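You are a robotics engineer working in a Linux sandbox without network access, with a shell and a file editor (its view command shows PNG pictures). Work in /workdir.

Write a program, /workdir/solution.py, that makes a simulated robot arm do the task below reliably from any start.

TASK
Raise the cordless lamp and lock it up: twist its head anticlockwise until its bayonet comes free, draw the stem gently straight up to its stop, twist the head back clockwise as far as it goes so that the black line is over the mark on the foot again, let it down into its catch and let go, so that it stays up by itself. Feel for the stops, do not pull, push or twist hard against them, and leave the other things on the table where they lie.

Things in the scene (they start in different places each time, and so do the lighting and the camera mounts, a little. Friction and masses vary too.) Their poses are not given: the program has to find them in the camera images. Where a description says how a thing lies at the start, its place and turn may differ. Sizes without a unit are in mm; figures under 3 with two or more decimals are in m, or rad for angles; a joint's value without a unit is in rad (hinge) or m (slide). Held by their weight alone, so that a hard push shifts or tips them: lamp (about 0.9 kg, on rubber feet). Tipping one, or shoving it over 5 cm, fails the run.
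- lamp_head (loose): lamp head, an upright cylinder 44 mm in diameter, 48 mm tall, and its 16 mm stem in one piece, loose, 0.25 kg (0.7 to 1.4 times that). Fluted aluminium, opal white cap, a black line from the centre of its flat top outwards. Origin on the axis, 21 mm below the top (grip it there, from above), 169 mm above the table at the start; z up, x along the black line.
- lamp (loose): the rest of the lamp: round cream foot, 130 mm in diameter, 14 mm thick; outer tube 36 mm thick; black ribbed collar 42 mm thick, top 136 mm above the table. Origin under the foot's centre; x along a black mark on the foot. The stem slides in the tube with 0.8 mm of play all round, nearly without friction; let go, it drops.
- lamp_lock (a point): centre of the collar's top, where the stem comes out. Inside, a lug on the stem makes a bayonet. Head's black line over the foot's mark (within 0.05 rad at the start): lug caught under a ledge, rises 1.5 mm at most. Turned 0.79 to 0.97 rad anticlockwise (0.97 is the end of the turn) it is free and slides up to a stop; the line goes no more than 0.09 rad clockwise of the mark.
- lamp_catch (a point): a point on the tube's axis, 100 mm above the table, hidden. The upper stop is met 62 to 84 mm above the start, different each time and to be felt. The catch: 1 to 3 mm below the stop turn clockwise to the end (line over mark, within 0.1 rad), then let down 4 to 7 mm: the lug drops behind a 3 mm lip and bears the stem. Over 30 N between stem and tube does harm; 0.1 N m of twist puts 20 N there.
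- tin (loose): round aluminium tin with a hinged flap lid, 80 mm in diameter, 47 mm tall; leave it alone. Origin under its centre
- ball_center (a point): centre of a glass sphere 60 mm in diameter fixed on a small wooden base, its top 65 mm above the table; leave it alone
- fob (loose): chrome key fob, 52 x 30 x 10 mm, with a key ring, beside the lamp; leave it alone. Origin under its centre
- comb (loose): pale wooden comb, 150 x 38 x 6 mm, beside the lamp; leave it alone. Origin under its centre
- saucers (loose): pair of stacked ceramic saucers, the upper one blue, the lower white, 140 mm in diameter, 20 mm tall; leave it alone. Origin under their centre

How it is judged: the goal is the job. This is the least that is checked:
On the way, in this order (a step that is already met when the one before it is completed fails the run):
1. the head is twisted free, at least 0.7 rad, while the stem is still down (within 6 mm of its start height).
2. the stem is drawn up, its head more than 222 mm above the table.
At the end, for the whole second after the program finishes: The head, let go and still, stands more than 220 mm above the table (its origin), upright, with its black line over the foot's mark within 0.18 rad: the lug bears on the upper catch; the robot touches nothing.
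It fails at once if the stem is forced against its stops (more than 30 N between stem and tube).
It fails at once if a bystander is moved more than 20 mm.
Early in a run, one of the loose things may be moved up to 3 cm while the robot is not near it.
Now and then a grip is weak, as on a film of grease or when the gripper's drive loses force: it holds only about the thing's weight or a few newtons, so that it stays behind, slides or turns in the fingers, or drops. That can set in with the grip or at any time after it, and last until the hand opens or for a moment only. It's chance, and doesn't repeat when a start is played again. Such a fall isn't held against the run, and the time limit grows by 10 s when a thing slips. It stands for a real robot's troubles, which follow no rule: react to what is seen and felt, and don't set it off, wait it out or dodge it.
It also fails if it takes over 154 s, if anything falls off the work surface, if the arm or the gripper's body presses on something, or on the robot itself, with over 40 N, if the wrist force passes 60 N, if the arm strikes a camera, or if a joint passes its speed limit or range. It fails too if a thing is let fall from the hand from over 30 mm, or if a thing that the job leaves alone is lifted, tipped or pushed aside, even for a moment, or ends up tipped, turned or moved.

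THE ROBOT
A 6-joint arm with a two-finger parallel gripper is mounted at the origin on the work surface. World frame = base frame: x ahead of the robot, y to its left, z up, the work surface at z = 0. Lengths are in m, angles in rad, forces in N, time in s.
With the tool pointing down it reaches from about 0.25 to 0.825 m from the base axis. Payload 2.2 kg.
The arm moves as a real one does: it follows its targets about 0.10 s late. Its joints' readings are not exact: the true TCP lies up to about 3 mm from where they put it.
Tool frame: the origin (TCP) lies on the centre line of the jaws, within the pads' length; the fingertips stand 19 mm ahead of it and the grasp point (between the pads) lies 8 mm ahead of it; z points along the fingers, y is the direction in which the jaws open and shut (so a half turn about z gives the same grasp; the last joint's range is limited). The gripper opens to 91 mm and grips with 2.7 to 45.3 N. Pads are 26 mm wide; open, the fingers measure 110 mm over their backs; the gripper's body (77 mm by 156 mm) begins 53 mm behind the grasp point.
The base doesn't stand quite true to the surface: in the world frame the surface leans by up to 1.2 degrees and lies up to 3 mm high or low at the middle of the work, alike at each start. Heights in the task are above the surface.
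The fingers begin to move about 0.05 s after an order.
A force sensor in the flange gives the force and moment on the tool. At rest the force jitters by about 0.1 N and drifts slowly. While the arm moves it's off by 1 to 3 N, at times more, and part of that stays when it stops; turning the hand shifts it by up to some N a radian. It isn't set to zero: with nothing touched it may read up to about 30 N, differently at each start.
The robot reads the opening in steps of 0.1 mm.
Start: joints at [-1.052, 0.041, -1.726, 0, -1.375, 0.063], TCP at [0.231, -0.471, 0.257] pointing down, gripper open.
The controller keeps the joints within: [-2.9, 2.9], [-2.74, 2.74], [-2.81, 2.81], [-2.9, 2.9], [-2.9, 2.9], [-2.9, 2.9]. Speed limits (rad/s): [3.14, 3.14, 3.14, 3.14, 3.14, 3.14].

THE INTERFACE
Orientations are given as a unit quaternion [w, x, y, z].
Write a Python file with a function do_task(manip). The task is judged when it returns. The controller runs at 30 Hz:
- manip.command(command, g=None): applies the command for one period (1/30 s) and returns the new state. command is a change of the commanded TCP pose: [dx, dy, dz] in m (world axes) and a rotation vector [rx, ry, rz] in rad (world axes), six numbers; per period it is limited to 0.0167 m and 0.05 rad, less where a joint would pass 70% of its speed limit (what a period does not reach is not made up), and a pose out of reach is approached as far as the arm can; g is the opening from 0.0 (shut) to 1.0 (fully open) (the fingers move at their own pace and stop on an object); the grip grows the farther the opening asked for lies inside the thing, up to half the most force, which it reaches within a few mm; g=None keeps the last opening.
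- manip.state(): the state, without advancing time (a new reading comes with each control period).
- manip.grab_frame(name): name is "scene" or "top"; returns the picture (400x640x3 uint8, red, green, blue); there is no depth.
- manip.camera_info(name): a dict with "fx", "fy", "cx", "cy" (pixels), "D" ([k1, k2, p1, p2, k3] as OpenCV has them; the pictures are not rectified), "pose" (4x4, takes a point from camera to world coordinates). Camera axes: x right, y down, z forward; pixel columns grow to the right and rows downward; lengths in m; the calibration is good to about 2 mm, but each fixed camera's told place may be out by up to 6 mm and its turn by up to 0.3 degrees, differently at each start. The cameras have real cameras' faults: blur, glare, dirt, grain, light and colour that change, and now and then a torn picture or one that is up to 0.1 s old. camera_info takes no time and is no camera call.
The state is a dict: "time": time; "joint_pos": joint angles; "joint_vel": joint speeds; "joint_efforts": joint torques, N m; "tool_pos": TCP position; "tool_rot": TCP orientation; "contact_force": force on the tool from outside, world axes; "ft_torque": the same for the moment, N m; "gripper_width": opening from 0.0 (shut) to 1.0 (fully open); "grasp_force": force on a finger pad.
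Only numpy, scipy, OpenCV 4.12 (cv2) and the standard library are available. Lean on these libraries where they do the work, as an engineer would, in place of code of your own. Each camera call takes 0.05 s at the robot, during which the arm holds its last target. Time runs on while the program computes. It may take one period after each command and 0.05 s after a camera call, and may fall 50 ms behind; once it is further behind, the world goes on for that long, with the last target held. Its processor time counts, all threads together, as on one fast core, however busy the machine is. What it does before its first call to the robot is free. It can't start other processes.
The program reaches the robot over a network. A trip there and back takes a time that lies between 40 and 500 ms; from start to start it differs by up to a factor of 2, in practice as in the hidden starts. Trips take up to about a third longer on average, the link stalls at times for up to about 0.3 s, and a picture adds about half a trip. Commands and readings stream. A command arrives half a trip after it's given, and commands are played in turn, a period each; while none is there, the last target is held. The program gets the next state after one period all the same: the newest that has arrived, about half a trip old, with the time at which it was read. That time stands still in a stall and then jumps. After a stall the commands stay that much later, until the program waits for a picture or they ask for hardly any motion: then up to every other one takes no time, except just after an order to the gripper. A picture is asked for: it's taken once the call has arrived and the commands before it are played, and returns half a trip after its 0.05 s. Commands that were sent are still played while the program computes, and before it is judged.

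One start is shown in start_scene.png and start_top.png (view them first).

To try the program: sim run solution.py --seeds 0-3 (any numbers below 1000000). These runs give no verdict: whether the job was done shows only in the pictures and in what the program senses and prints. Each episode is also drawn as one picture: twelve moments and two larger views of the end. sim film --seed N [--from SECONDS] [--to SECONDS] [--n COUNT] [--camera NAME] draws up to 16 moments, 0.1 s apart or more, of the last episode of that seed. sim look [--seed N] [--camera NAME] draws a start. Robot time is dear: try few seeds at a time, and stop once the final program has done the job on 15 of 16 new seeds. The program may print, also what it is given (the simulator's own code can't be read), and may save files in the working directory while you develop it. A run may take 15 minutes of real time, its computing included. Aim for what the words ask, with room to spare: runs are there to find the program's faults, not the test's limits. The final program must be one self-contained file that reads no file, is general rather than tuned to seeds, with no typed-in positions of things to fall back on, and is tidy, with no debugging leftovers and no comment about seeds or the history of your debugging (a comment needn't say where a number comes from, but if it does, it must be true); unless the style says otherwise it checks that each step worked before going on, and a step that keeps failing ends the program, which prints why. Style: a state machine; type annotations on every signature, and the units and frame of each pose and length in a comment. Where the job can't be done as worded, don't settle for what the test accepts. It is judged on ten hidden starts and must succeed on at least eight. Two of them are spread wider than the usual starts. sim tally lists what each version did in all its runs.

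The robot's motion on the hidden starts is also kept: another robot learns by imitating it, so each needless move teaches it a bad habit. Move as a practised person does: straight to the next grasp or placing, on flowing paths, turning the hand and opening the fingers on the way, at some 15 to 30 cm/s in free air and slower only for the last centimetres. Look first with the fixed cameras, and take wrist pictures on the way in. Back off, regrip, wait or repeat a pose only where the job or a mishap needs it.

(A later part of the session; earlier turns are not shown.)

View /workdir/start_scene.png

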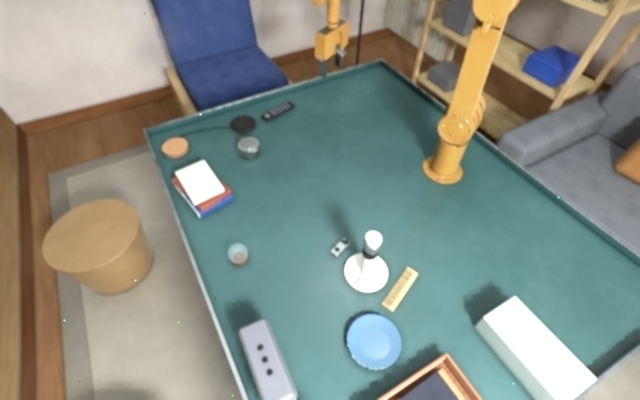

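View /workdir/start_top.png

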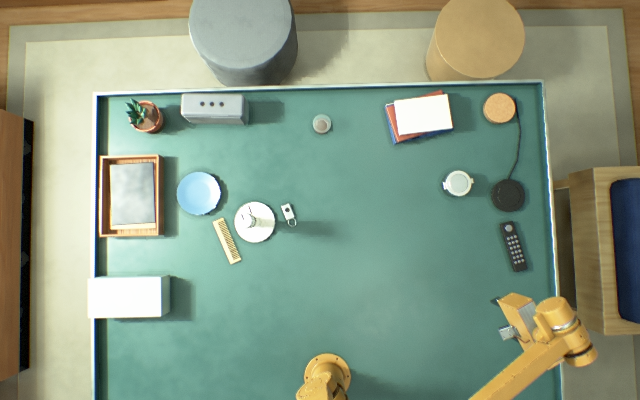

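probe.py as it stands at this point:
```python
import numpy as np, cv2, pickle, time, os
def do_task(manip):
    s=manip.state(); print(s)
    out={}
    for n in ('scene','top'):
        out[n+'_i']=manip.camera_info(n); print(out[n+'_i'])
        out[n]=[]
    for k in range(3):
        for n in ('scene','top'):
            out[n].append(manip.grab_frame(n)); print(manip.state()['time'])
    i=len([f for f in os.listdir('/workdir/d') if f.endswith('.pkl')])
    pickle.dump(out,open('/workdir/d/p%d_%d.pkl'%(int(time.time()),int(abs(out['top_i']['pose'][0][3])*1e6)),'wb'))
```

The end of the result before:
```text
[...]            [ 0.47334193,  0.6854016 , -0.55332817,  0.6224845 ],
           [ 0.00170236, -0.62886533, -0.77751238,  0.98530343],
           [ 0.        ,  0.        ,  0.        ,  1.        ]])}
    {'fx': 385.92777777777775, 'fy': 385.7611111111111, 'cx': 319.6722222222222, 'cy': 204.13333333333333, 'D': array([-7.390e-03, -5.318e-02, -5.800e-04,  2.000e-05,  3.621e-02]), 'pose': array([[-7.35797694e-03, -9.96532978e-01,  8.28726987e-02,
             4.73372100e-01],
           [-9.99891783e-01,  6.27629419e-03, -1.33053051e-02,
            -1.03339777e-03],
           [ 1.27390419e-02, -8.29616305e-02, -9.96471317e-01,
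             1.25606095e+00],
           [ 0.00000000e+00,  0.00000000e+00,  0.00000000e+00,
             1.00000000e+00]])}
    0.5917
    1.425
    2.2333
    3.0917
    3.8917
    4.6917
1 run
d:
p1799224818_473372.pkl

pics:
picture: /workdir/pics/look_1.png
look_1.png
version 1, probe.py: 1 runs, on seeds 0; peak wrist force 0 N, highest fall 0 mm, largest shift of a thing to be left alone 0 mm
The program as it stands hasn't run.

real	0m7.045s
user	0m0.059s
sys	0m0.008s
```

```bash
cd /workdir; sim run probe.py --seeds 1-7 | grep -E "seed|^    [0-9]"; ls d pics; python3 -c "
import cv2;print(cv2.imread('pics/look_1.png').shape)"
```

View /workdir/pics/look_1.png

```text
seed 1: ran (5.24 s)
    0.4417
    1.1
    1.7667
    2.4333
    3.0917
    3.7417
seed 2: ran (4.68 s)
    0.3833
    0.95
    1.525
    2.1
    2.6333
    3.1833
seed 3: ran (5.22 s)
    0.4417
    1.1
    1.7583
    2.4
    3.0667
    3.7
seed 4: ran (6.29 s)
    0.575
    1.4333
    2.2583
    3.1
    3.8917
    4.7333
seed 5: ran (5.2 s)
    0.4583
    1.0917
    1.75
    2.3917
    3.025
    3.6833
seed 6: ran (6.27 s)
    0.55
    1.4333
    2.275
    3.0667
    3.9083
    4.7083
seed 7: ran (4.73 s)
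    0.4
    0.9583
    1.525
    2.1167
    2.6583
    3.2583
d:
p1799224818_473372.pkl
p1799224841_455844.pkl
p1799224842_480297.pkl
p1799224843_456896.pkl
p1799224843_467268.pkl
p1799224848_465807.pkl
p1799224849_452657.pkl
p1799224850_492970.pkl

pics:
look_1.png
(400, 640, 3)
```

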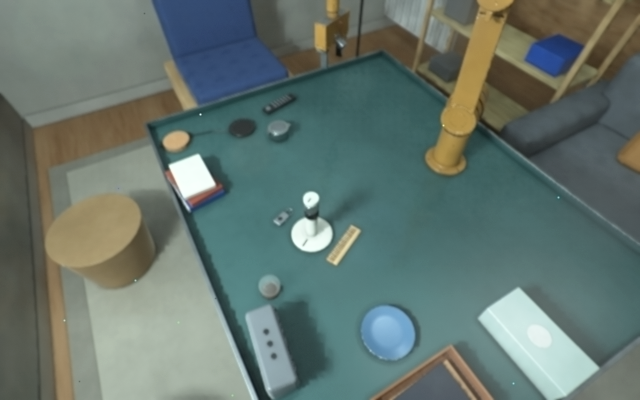

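```bash
cd /workdir; cat > v.py <<'E'
import pickle,glob,cv2,numpy as np
fs=sorted(glob.glob('d/p*.pkl'))
rows=[]
for f in fs:
    o=pickle.load(open(f,'rb'))
    rows.append(np.hstack([o['scene'][0],o['top'][0]]))
    print(f,o['scene_i']['pose'][:3,3],o['top_i']['pose'][:3,3])
im=np.vstack([np.hstack(rows[i:i+2]) for i in range(0,8,2)])
cv2.imwrite('pics/all.png',im[...,::-1])
E
python3 v.py
```

View /workdir/pics/all.png

```text
d/p1799224818_473372.pkl [0.88794518 0.6224845  0.98530343] [ 4.73372100e-01 -1.03339777e-03  1.25606095e+00]
d/p1799224841_455844.pkl [0.89077799 0.6006627  0.94716232] [0.45584446 0.00976305 1.27698836]
d/p1799224842_480297.pkl [0.90649061 0.61306315 0.97246641] [0.48029716 0.00998657 1.28323125]
d/p1799224843_456896.pkl [0.90406245 0.63814075 0.97183677] [ 0.45689697 -0.00330296  1.28051786]
d/p1799224843_467268.pkl [0.90726817 0.62848941 0.97102772] [0.46726848 0.02677408 1.28212839]
d/p1799224848_465807.pkl [0.89429131 0.61012973 0.97131461] [0.46580701 0.02151021 1.26793454]
d/p1799224849_452657.pkl [0.88223426 0.60488793 0.94644727] [4.52657154e-01 1.66023605e-04 1.26110277e+00]
d/p1799224850_492970.pkl [0.88961531 0.61660673 0.97790854] [ 0.49297099 -0.00446028  1.27064853]
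```

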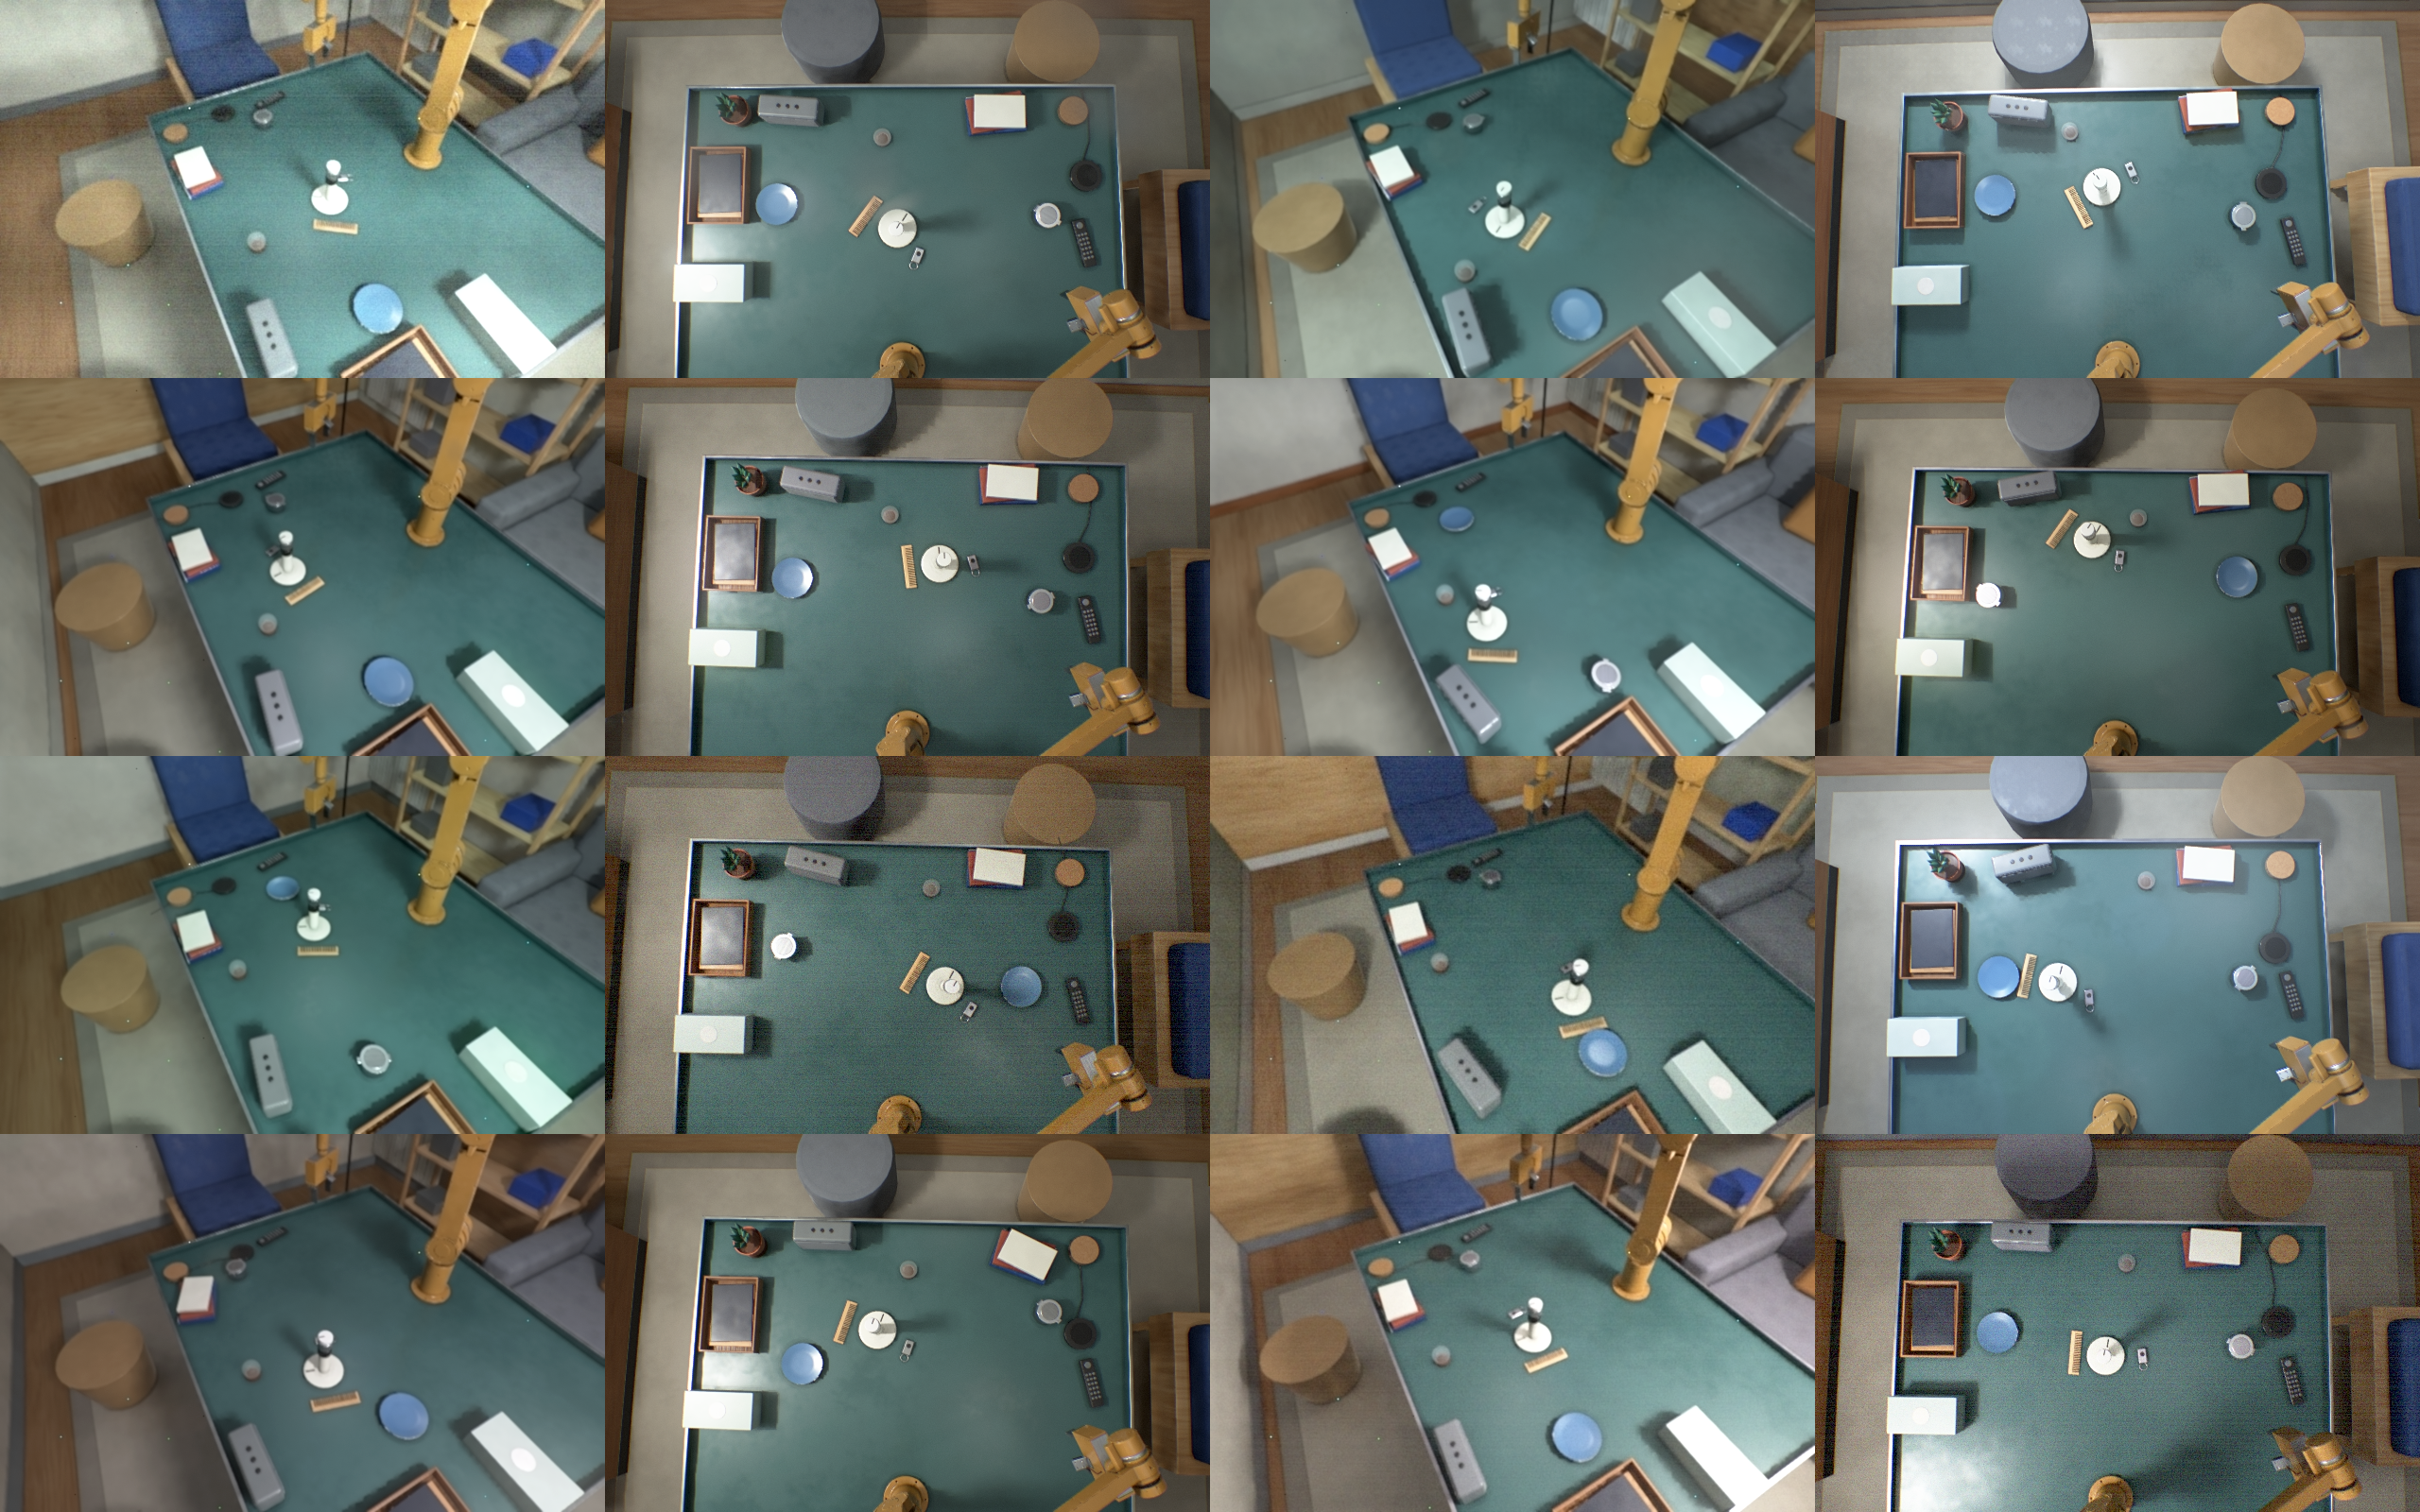

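```bash
cd /workdir; cat > v.py <<'E'
import pickle,glob,cv2,numpy as np
fs=sorted(glob.glob('d/p*.pkl'))
def proj(i,P):
    T=np.linalg.inv(i['pose']);K=np.array([[i['fx'],0,i['cx']],[0,i['fy'],i['cy']],[0,0,1]])
    return cv2.projectPoints(np.array(P,float).reshape(-1,3),cv2.Rodrigues(T[:3,:3])[0],T[:3,3],K,i['D'])[0].reshape(-1,2)
c=[(897,228),(2101,187),(939,563),(2092,539),(945,986),(2057,982),(877,1329),(2105,1355)]
t=[]
for k,f in enumerate(fs):
    o=pickle.load(open(f,'rb'))
    u,v=np.array(c[k])*2560/2420; u=u%640; v=v%400
    i=o['top_i']; d=i['pose'][:3,:3]@[(u-i['cx'])/i['fx'],(v-i['cy'])/i['fy'],1]; p=i['pose'][:3,3]; P=p+d*(0.014-p[2])/d[2]; print(P)
    a=cv2.getRectSubPix(o['top'][0],(80,80),(int(u)+.5,int(v)+.5))
    q=proj(o['scene_i'],P+[0,0,.07])[0]
    b=cv2.getRectSubPix(o['scene'][0],(80,80),(int(q[0])+.5,int(q[1])+.5))
    t.append(cv2.resize(np.hstack([a,b]),None,fx=6,fy=6,interpolation=cv2.INTER_CUBIC))
cv2.imwrite('pics/all.png',np.vstack([np.hstack(t[i:i+2]) for i in range(0,8,2)])[...,::-1])
E
python3 v.py
```

View /workdir/pics/all.png

```text
[0.45773488 0.01778843 0.014     ]
[0.59525192 0.05314521 0.014     ]
[ 0.58469697 -0.10102217  0.014     ]
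[0.6914062  0.09347138 0.014     ]
[ 0.4535007  -0.15136713  0.014     ]
[0.45463826 0.19172652 0.014     ]
[0.56319666 0.11125259 0.014     ]
[0.48117038 0.02063203 0.014     ]
```

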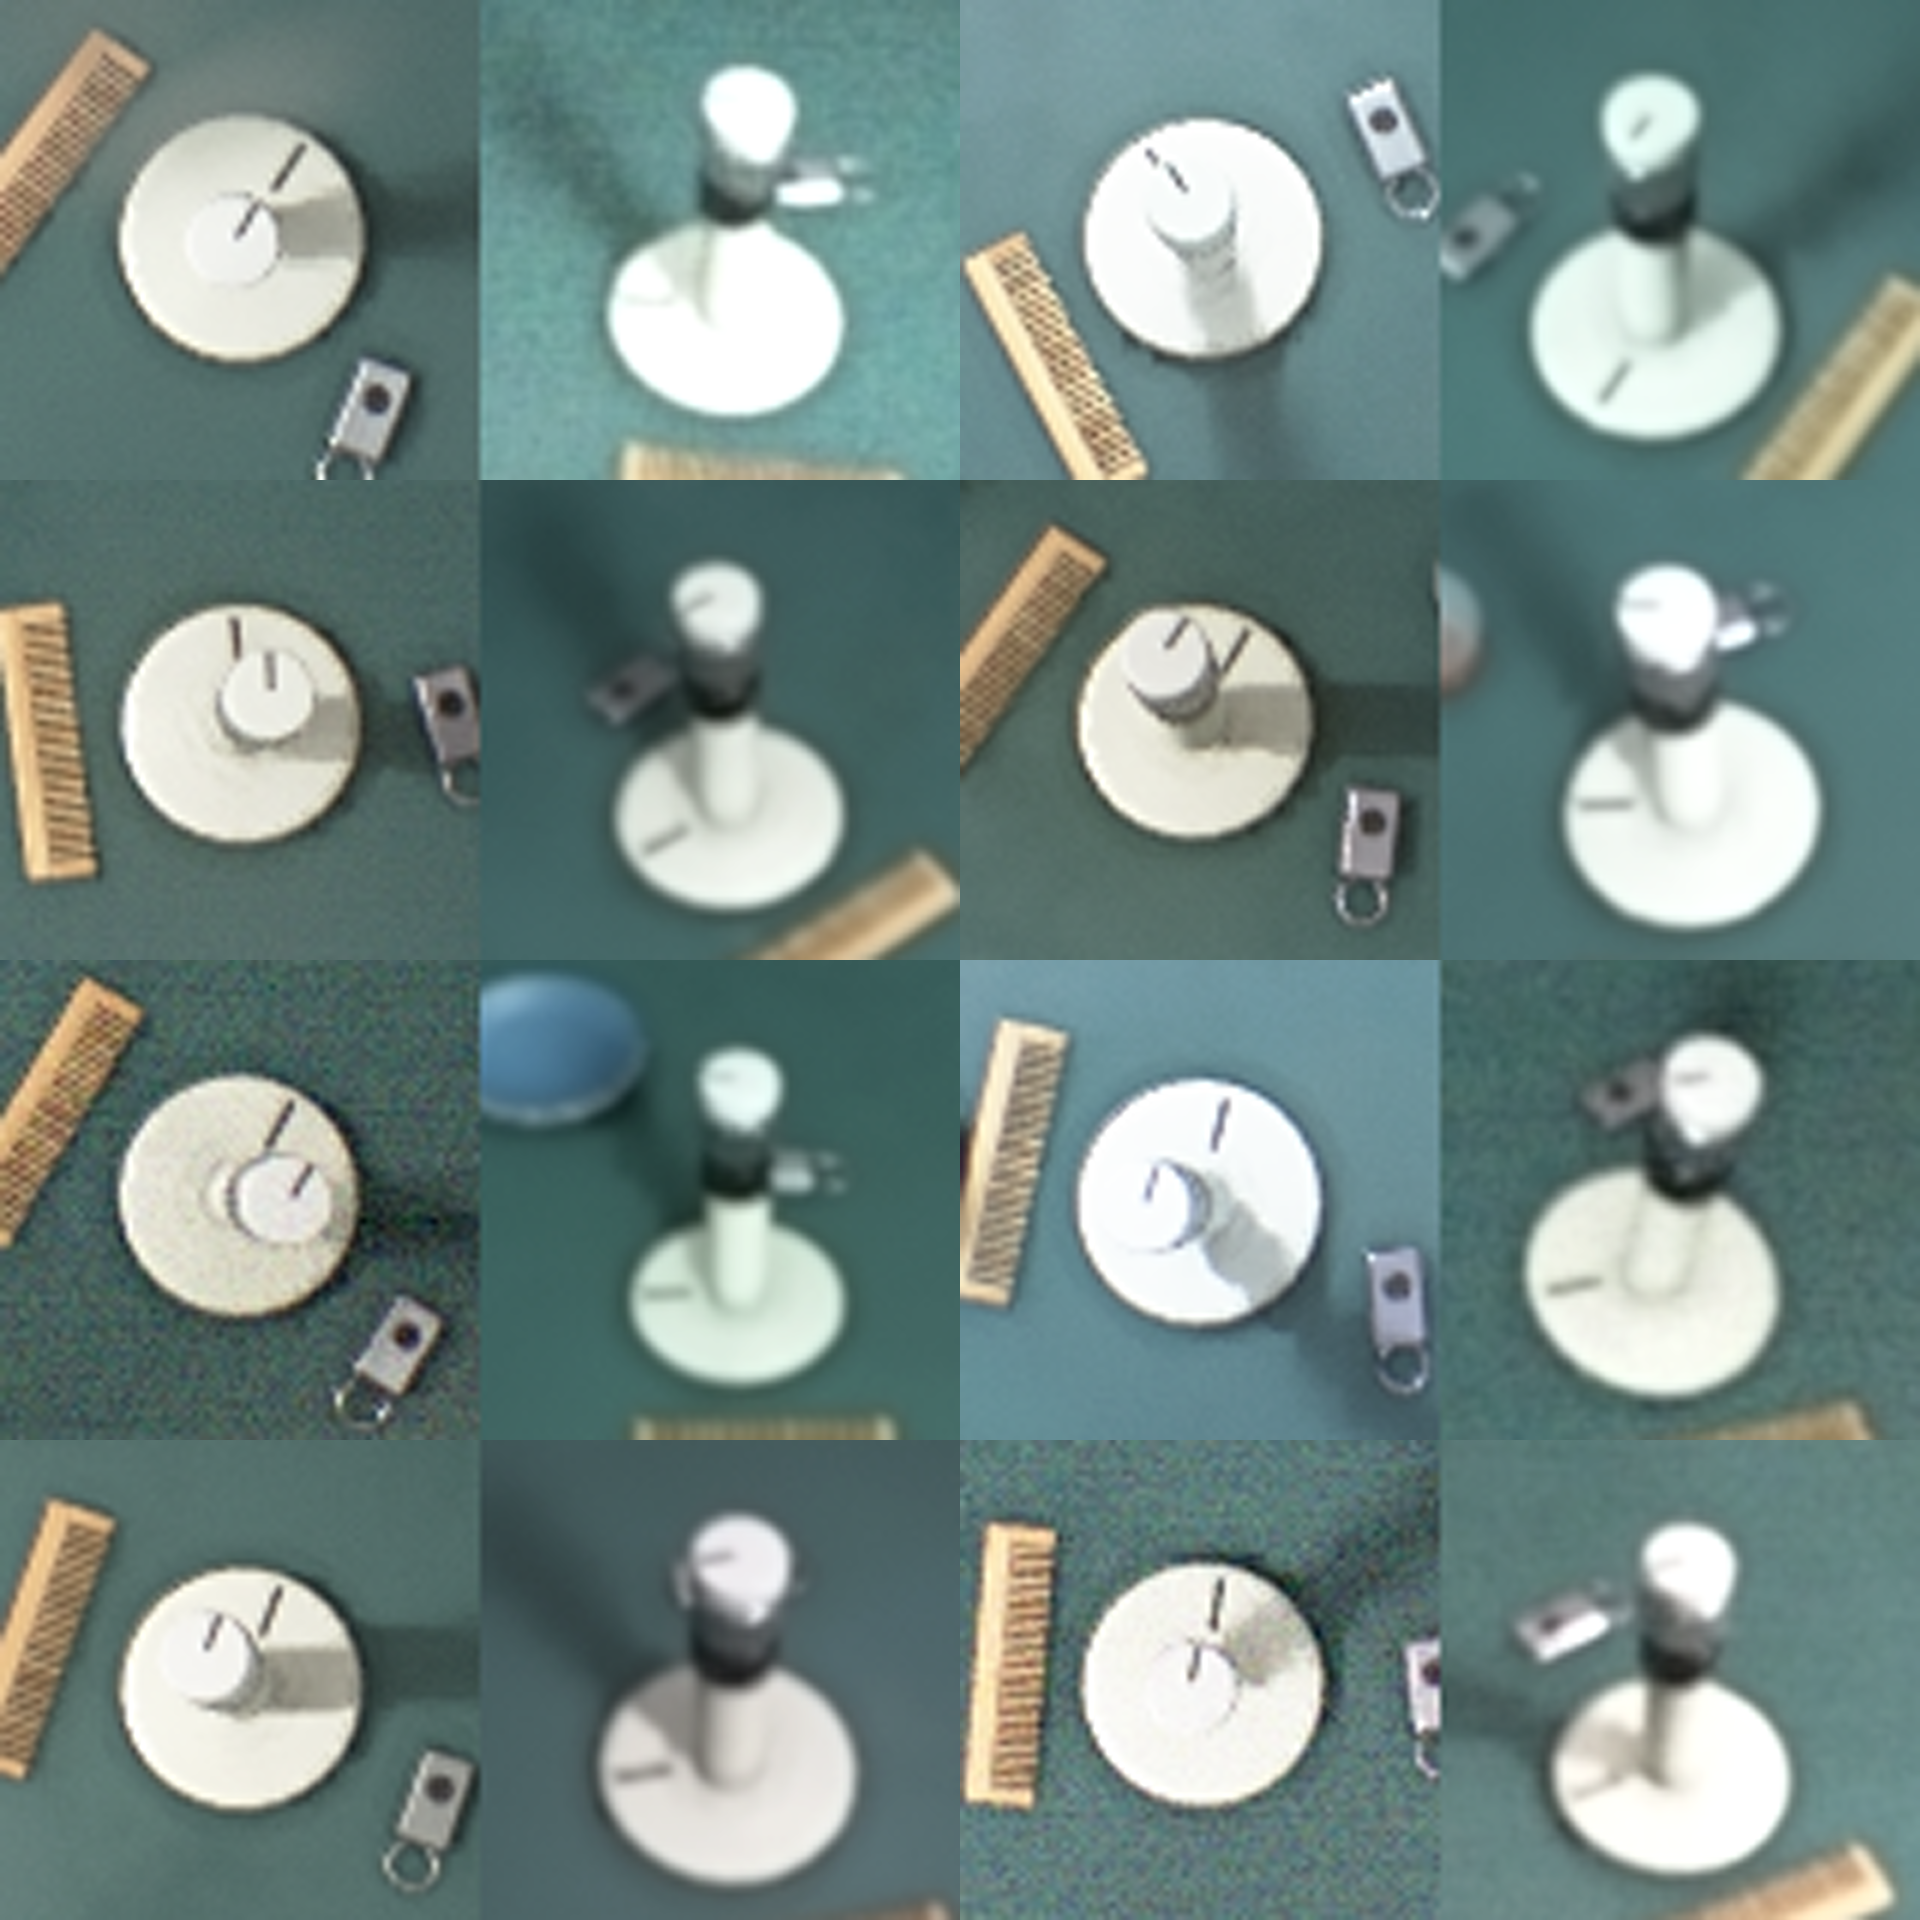

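```bash
cd /workdir; cat > vis.py <<'E'
import numpy as np, cv2
from scipy import ndimage, optimize
FOOT_R=0.065; FOOT_H=0.014
def project(info,P):
    T=np.linalg.inv(info['pose']);K=np.array([[info['fx'],0,info['cx']],[0,info['fy'],info['cy']],[0,0,1]])
    P=np.asarray(P,float)
    c=P@T[:3,:3].T+T[:3,3]
    x,y=c[...,0]/c[...,2],c[...,1]/c[...,2]
    k1,k2,p1,p2,k3=info['D'];r2=x*x+y*y;f=1+r2*(k1+r2*(k2+r2*k3))
    return np.stack([info['fx']*(x*f+2*p1*x*y+p2*(r2+2*x*x))+info['cx'],info['fy']*(y*f+p1*(r2+2*y*y)+2*p2*x*y)+info['cy']],-1)
def sample(img,info,P):
    uv=project(info,P).astype(np.float32)
    return cv2.remap(img,uv[...,0],uv[...,1],cv2.INTER_LINEAR,borderMode=cv2.BORDER_REPLICATE)
def white(im): return im.min(2).astype(np.float32)
def score(im,info,z=0.):
    st=.005
    xs=np.arange(.15,.95,st);ys=np.arange(-.6,.6,st)
    P=np.stack(np.broadcast_arrays(xs[:,None],ys[None],z+.010),-1)
    w=np.log(sample(white(im),info,P)+10)
    a=np.arange(16)*np.pi/8
    d=[]
    for t in a:
        u=np.array([np.cos(t),np.sin(t)])/st
        sh=lambda r: cv2.warpAffine(w,np.array([[1,0,-u[1]*r],[0,1,-u[0]*r]]),w.shape[::-1],borderMode=cv2.BORDER_REPLICATE)
        d.append(sh(.052)-sh(.080))
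    d=np.sort(d,0)[2:10].mean(0)
    return d,P
def fit(im,info,c,z=0.):
    w=white(im);c=np.array(c[:2],float)
    a=np.arange(72)*np.pi/36;u=np.stack([np.cos(a),np.sin(a)],1)
    for span in (.02,.012):
        rs=np.arange(-span,span,.0005)
        v=info['pose'][:2,3]-c
        h=np.where(u@v>FOOT_R,0.002,FOOT_H)+z
        P=np.concatenate([c+u[:,None]*(FOOT_R+rs)[None,:,None],np.broadcast_to(h[:,None,None],(72,len(rs),1))],2)
        g=-ndimage.gaussian_filter1d(sample(w,info,P),4,axis=1,order=1,mode='nearest')
        r=rs[g.argmax(1)];ok=g.max(1)>.4*np.median(g.max(1))
        A=np.c_[u,np.ones(72)][ok]
        s=optimize.least_squares(lambda p:A@p-r[ok],np.zeros(3),loss='cauchy',f_scale=.001)
        c=c+s.x[:2]
    return c,s.x[2],np.sum(abs(s.fun)<.0015)/72
if __name__=='__main__':
    import pickle,glob,time
    np.set_printoptions(precision=1,suppress=True,linewidth=200)
    for f in sorted(glob.glob('d/p*.pkl')):
        o=pickle.load(open(f,'rb'))
        for k in range(3):
            t=time.time()
            d,P=score(o['top'][k],o['top_i']);d2,_=score(o['scene'][k],o['scene_i'])
            i=np.unravel_index(d.argmax(),d.shape)
            dd=d.copy();dd[np.linalg.norm(P-P[i],axis=2)<.08]=0
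            dd2=d2.copy();dd2[np.linalg.norm(P-P[i],axis=2)<.08]=0
            a=fit(o['top'][k],o['top_i'],P[i]);b=fit(o['scene'][k],o['scene_i'],P[i])
            print('%.2f %.2f | %.2f %.2f'%(d.max(),dd.max(),d2.max(),dd2.max()),a[0]*1e3,'%.1f %.2f'%(a[1]*1e3,a[2]),b[0]*1e3,'%.1f %.2f'%(b[1]*1e3,b[2]),(b[0]-a[0])*1e3,'%.3f'%(time.time()-t))
E
python3 vis.py
```

```text
0.81 0.81 | 0.77 0.77 [ 863.6 -374.1] -5.9 0.21 [ 837.7 -394.7] -2.8 0.24 [-26.  -20.7] 0.082
0.81 0.81 | 1.02 1.02 [ 863.2 -374. ] -5.7 0.18 [ 835.6 -385.6] -2.8 0.11 [-27.6 -11.6] 0.092
0.81 0.81 | 0.87 0.87 [ 863.6 -374.7] -6.1 0.19 [ 835.4 -385.1] -1.9 0.10 [-28.2 -10.4] 0.094
0.78 0.50 | 1.01 0.59 [597.7  51.4] -0.3 1.00 [607.   47.3] -1.7 0.88 [ 9.3 -4.1] 0.065
0.77 0.49 | 1.02 0.59 [597.7  51.5] -0.2 1.00 [607.   47.4] -1.8 0.86 [ 9.2 -4.1] 0.067
0.77 0.50 | 1.08 0.62 [597.7  51.4] -0.2 1.00 [606.7  47.3] -2.0 0.86 [ 9.  -4.2] 0.066
0.93 0.83 | 1.11 0.72 [ 583.2 -102.2] -0.4 1.00 [584.6 -97.1] -1.2 0.89 [1.4 5.1] 0.062
0.91 0.81 | 0.86 0.59 [ 583.2 -102.1] -0.3 1.00 [584.7 -96.7] 0.2 0.83 [1.6 5.4] 0.063
0.93 0.82 | 1.02 0.67 [ 583.2 -102.2] -0.3 1.00 [584.6 -96.7] -0.8 0.88 [1.5 5.5] 0.075
0.96 0.69 | 1.02 0.67 [690.5  94.9] -1.1 0.96 [692.6  97.9] -0.7 0.88 [2.1 3. ] 0.070
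0.96 0.69 | 0.88 0.66 [690.5  94.9] -1.1 0.96 [692.7  98.2] -0.1 0.86 [2.2 3.3] 0.058
0.94 0.69 | 1.00 0.66 [690.5  95. ] -1.0 0.96 [692.6  98. ] -0.6 0.85 [2.1 3. ] 0.058
1.04 0.79 | 1.12 0.69 [ 454.7 -150.5] -0.2 1.00 [ 449. -140.] -2.3 0.79 [-5.7 10.5] 0.065
1.05 0.76 | 1.04 0.65 [ 454.7 -150.4] -0.2 1.00 [ 449.1 -140. ] -1.5 0.86 [-5.6 10.4] 0.057
1.06 0.81 | 1.07 0.67 [ 454.7 -150.4] -0.2 1.00 [ 449.1 -139.9] -1.8 0.81 [-5.6 10.5] 0.071
0.85 0.54 | 1.03 0.66 [454.5 191.1] -0.5 1.00 [456.9 189.7] -1.1 0.89 [ 2.4 -1.4] 0.073
0.89 0.57 | 1.01 0.67 [454.5 191. ] -0.6 1.00 [457.  189.7] -1.1 0.89 [ 2.4 -1.3] 0.057
0.85 0.55 | 1.03 0.66 [454.6 191.1] -0.5 1.00 [457.  189.7] -1.1 0.90 [ 2.5 -1.4] 0.059
0.93 0.81 | 0.91 0.61 [560.4 111.2] -0.7 1.00 [558.3 117.4] -1.5 0.81 [-2.1  6.2] 0.061
0.93 0.81 | 0.92 0.60 [560.4 111.2] -0.7 1.00 [558.3 117.4] -1.5 0.82 [-2.   6.2] 0.060
0.92 0.81 | 0.86 0.59 [560.4 111.2] -0.7 1.00 [558.2 117.5] -1.3 0.85 [-2.2  6.2] 0.060
0.94 0.86 | 0.86 0.58 [478.5  19.9] -0.1 1.00 [485.6  24.4] -0.6 0.78 [7.1 4.4] 0.060
0.98 0.83 | 0.79 0.54 [478.7  19.9] -0.2 1.00 [485.6  24.5] -0.2 0.79 [6.9 4.6] 0.058
0.98 0.83 | 0.87 0.58 [478.7  19.8] -0.2 1.00 [485.6  24.3] -0.7 0.78 [6.9 4.5] 0.057
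```

```bash
cd /workdir; cat > lib.py <<'E'
import pickle,time
from scipy.spatial.transform import Rotation as Rot
def locate(top,ti,sc,si):
    d,P=score(top,ti);d2,_=score(sc,si);d=np.minimum(d,ndimage.maximum_filter(d2,5))
    i=np.unravel_index(d.argmax(),d.shape)
    return fit(top,ti,P[i]),fit(sc,si,P[i])
def down(yaw): return Rot.from_euler('z',yaw)*Rot.from_euler('x',np.pi)
class A:
    def __init__(s,m):
        s.m=m;s.s=m.state();s.p=s.s['tool_pos'].copy();s.R=Rot.from_quat(np.roll(s.s['tool_rot'],-1));s.g=1.;s.log=[];s.tag='';s.pics={}
        x=s.R.apply([1,0,0]);s.yaw=np.arctan2(x[1],x[0])
    def step(s,p=None,yaw=None,g=None):
        p=s.p if p is None else np.array(p);yaw=s.yaw if yaw is None else yaw
        R=down(yaw)
        if g is not None:s.g=g
        s.s=s.m.command(np.r_[p-s.p,(R*s.R.inv()).as_rotvec()],g)
        s.p=p;s.R=R;s.yaw=yaw
        s.log.append(dict(s.s,cp=p,cy=yaw,cg=s.g,tag=s.tag));return s.s
    def move(s,p,yaw,T,g=None):
        p0,y0=s.p.copy(),s.yaw;n=int(T*30)
        for k in range(1,n+1):
            t=k/n;u=t**3*(10-15*t+6*t*t);s.step(p0+(np.array(p)-p0)*u,y0+(yaw-y0)*u,g if k==1 else None)
    def wait(s,T):
        for k in range(int(T*30)):s.step()
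    def F(s,n=6): return np.mean([np.r_[l['contact_force'],l['ft_torque']] for l in s.log[-n:]],0)
    def pic(s,k):
        for n in('scene','top'): s.pics[k,n]=s.m.grab_frame(n)
    def save(s,n):
        pickle.dump(dict(log=s.log,pics=s.pics,si=s.m.camera_info('scene'),ti=s.m.camera_info('top')),open('/workdir/d/%s.pkl'%n,'wb'))
E
cat > e1b.py <<'E'
def do_task(m):
    a=A(m);a.pic('0')
    t,s=locate(a.pics['0','top'],m.camera_info('top'),a.pics['0','scene'],m.camera_info('scene'));print(t,s)
    c=(t[0]+s[0])/2
    a.wait(1);a.tag='go'
    a.move([*c,.24],-.53,3);a.tag='rest';a.wait(1.5);a.pic('1')
    a.tag='turn';a.move([*c,.24],1.04,3);a.wait(1);a.pic('2')
    a.tag='slow';a.move([*c,.24],.14,5);a.wait(1)
    a.tag='up';a.move([*c,.32],.14,4);a.wait(1)
    a.move([*c,.24],-.53,2);a.wait(1)
    a.tag='down';a.move([*c,.177],-.53,1.2);a.wait(1.5);a.pic('3');a.wait(.5)
    F0=a.F();a.tag='close';g=.8;a.step(g=g);a.wait(1)
    while g>.4:
        g-=.004/.091/30;a.step(g=g)
        if np.linalg.norm(a.F(1)[:2]-F0[:2])>1.5 or a.s['grasp_force']>3:break
    a.tag='hold';a.wait(2);a.pic('4');a.step(g=1);a.wait(1)
    a.save('e1')
E
(sed '/^if __name__/,$d' vis.py; cat lib.py e1b.py) > e1.py; sim run e1.py --seeds 4
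cat > pl.py <<'E'
import pickle,sys,numpy as np,cv2
from scipy.spatial.transform import Rotation as Rot
def plot(L,out,t0=0,t1=1e9,W=1800):
    L=[l for l in L if t0<=l['time']<=t1]
    t=np.array([l['time'] for l in L]);G=lambda k:np.array([l[k] for l in L])
    R=Rot.from_quat(np.roll(G('tool_rot'),-1,1));x=R.apply([1,0,0]);yaw=np.unwrap(np.arctan2(x[:,1],x[:,0]))
    F=G('contact_force');M=G('ft_torque');P=G('tool_pos');C=G('cp')
    rows=[('xy mm',np.c_[P[:,:2],C[:,:2]]*1e3-np.r_[P[-1,:2],P[-1,:2]]*1e3),('z',np.c_[P[:,2],C[:,2]]*1e3),('yaw',np.c_[yaw,G('cy')]),('Fxy',F[:,:2]-F[0,:2]),('Fz',F[:,2:]-F[0,2]),('Mxy',M[:,:2]-M[0,:2]),('Mz',M[:,2:]-M[0,2]),('w,cmd,grip',np.c_[G('gripper_width')*91-44,G('cg')*91-44,G('grasp_force')])]
    H=170;im=np.full((H*len(rows)+20,W+90,3),255,np.uint8);col=[(0,0,220),(0,150,0),(220,0,0),(200,0,200)]
    X=lambda tt:80+(tt-t[0])/(t[-1]-t[0])*W
    for s in range(int(t[0])+1,int(t[-1])+1):
        cv2.line(im,(int(X(s)),0),(int(X(s)),H*len(rows)),(230,230,230));cv2.putText(im,str(s),(int(X(s))-6,H*len(rows)+15),0,.4,(0,0,0))
    for i in range(len(L)):
        if i==0 or L[i]['tag']!=L[i-1]['tag']:
            cv2.line(im,(int(X(t[i])),0),(int(X(t[i])),H*len(rows)),(150,150,150));cv2.putText(im,L[i]['tag'],(int(X(t[i]))+2,12+12*(i%3)),0,.45,(0,0,0))
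    for r,(n,D) in enumerate(rows):
        lo,hi=D.min(),D.max()+1e-9
        cv2.line(im,(0,H*(r+1)),(W+90,H*(r+1)),(0,0,0))
        for v in np.linspace(lo,hi,5):
            y=int(H*r+H-10-(v-lo)/(hi-lo)*(H-20));cv2.putText(im,'%.3f'%v,(2,y+4),0,.4,(0,0,0));cv2.line(im,(80,y),(W+80,y),(235,235,235))
        cv2.putText(im,n,(85,H*r+60),0,.5,(0,0,0))
        for j in range(D.shape[1]):
            cv2.polylines(im,[np.c_[X(t),H*r+H-10-(D[:,j]-lo)/(hi-lo)*(H-20)].astype(np.int32)],False,col[j],1,cv2.LINE_AA)
    cv2.imwrite(out,im)
if __name__=='__main__':
    plot(pickle.load(open('d/%s.pkl'%sys.argv[1],'rb'))['log'],'pics/pl.png',*map(float,sys.argv[2:]))
E
python3 pl.py e1; python3 -c "
import pickle,cv2,numpy as np
o=pickle.load(open('d/e1.pkl','rb'));p=o['pics']
cv2.imwrite('pics/all.png',np.vstack([np.hstack([cv2.resize(p[k,'scene'][30:230,260:410],None,fx=3.4,fy=3.4,interpolation=2) for k in '1234']),np.hstack([cv2.resize(p[k,'top'][150:350,290:440],None,fx=3.4,fy=3.4,interpolation=2) for k in '1234'])])[...,::-1])"
```

View /workdir/pics/pl.png

View /workdir/pics/all.png

```text
seed 4: ran (47.08 s, 0.12 s of it while the program computed)
  peaks (forces smoothed over 0.04 s; joint_speed as a share of its limit): {'wrist_N': 6.64, 'joint_speed': 0.31}
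  printed:
    (array([0.69046014, 0.094925  ]), np.float64(-0.001084908248820104), np.float64(0.9583333333333334)) (array([0.6926031 , 0.09794662]), np.float64(-0.0006828945548236254), np.float64(0.875))
seed 4 drawn, picture: /workdir/pics/film_9_4.png
1 run
```

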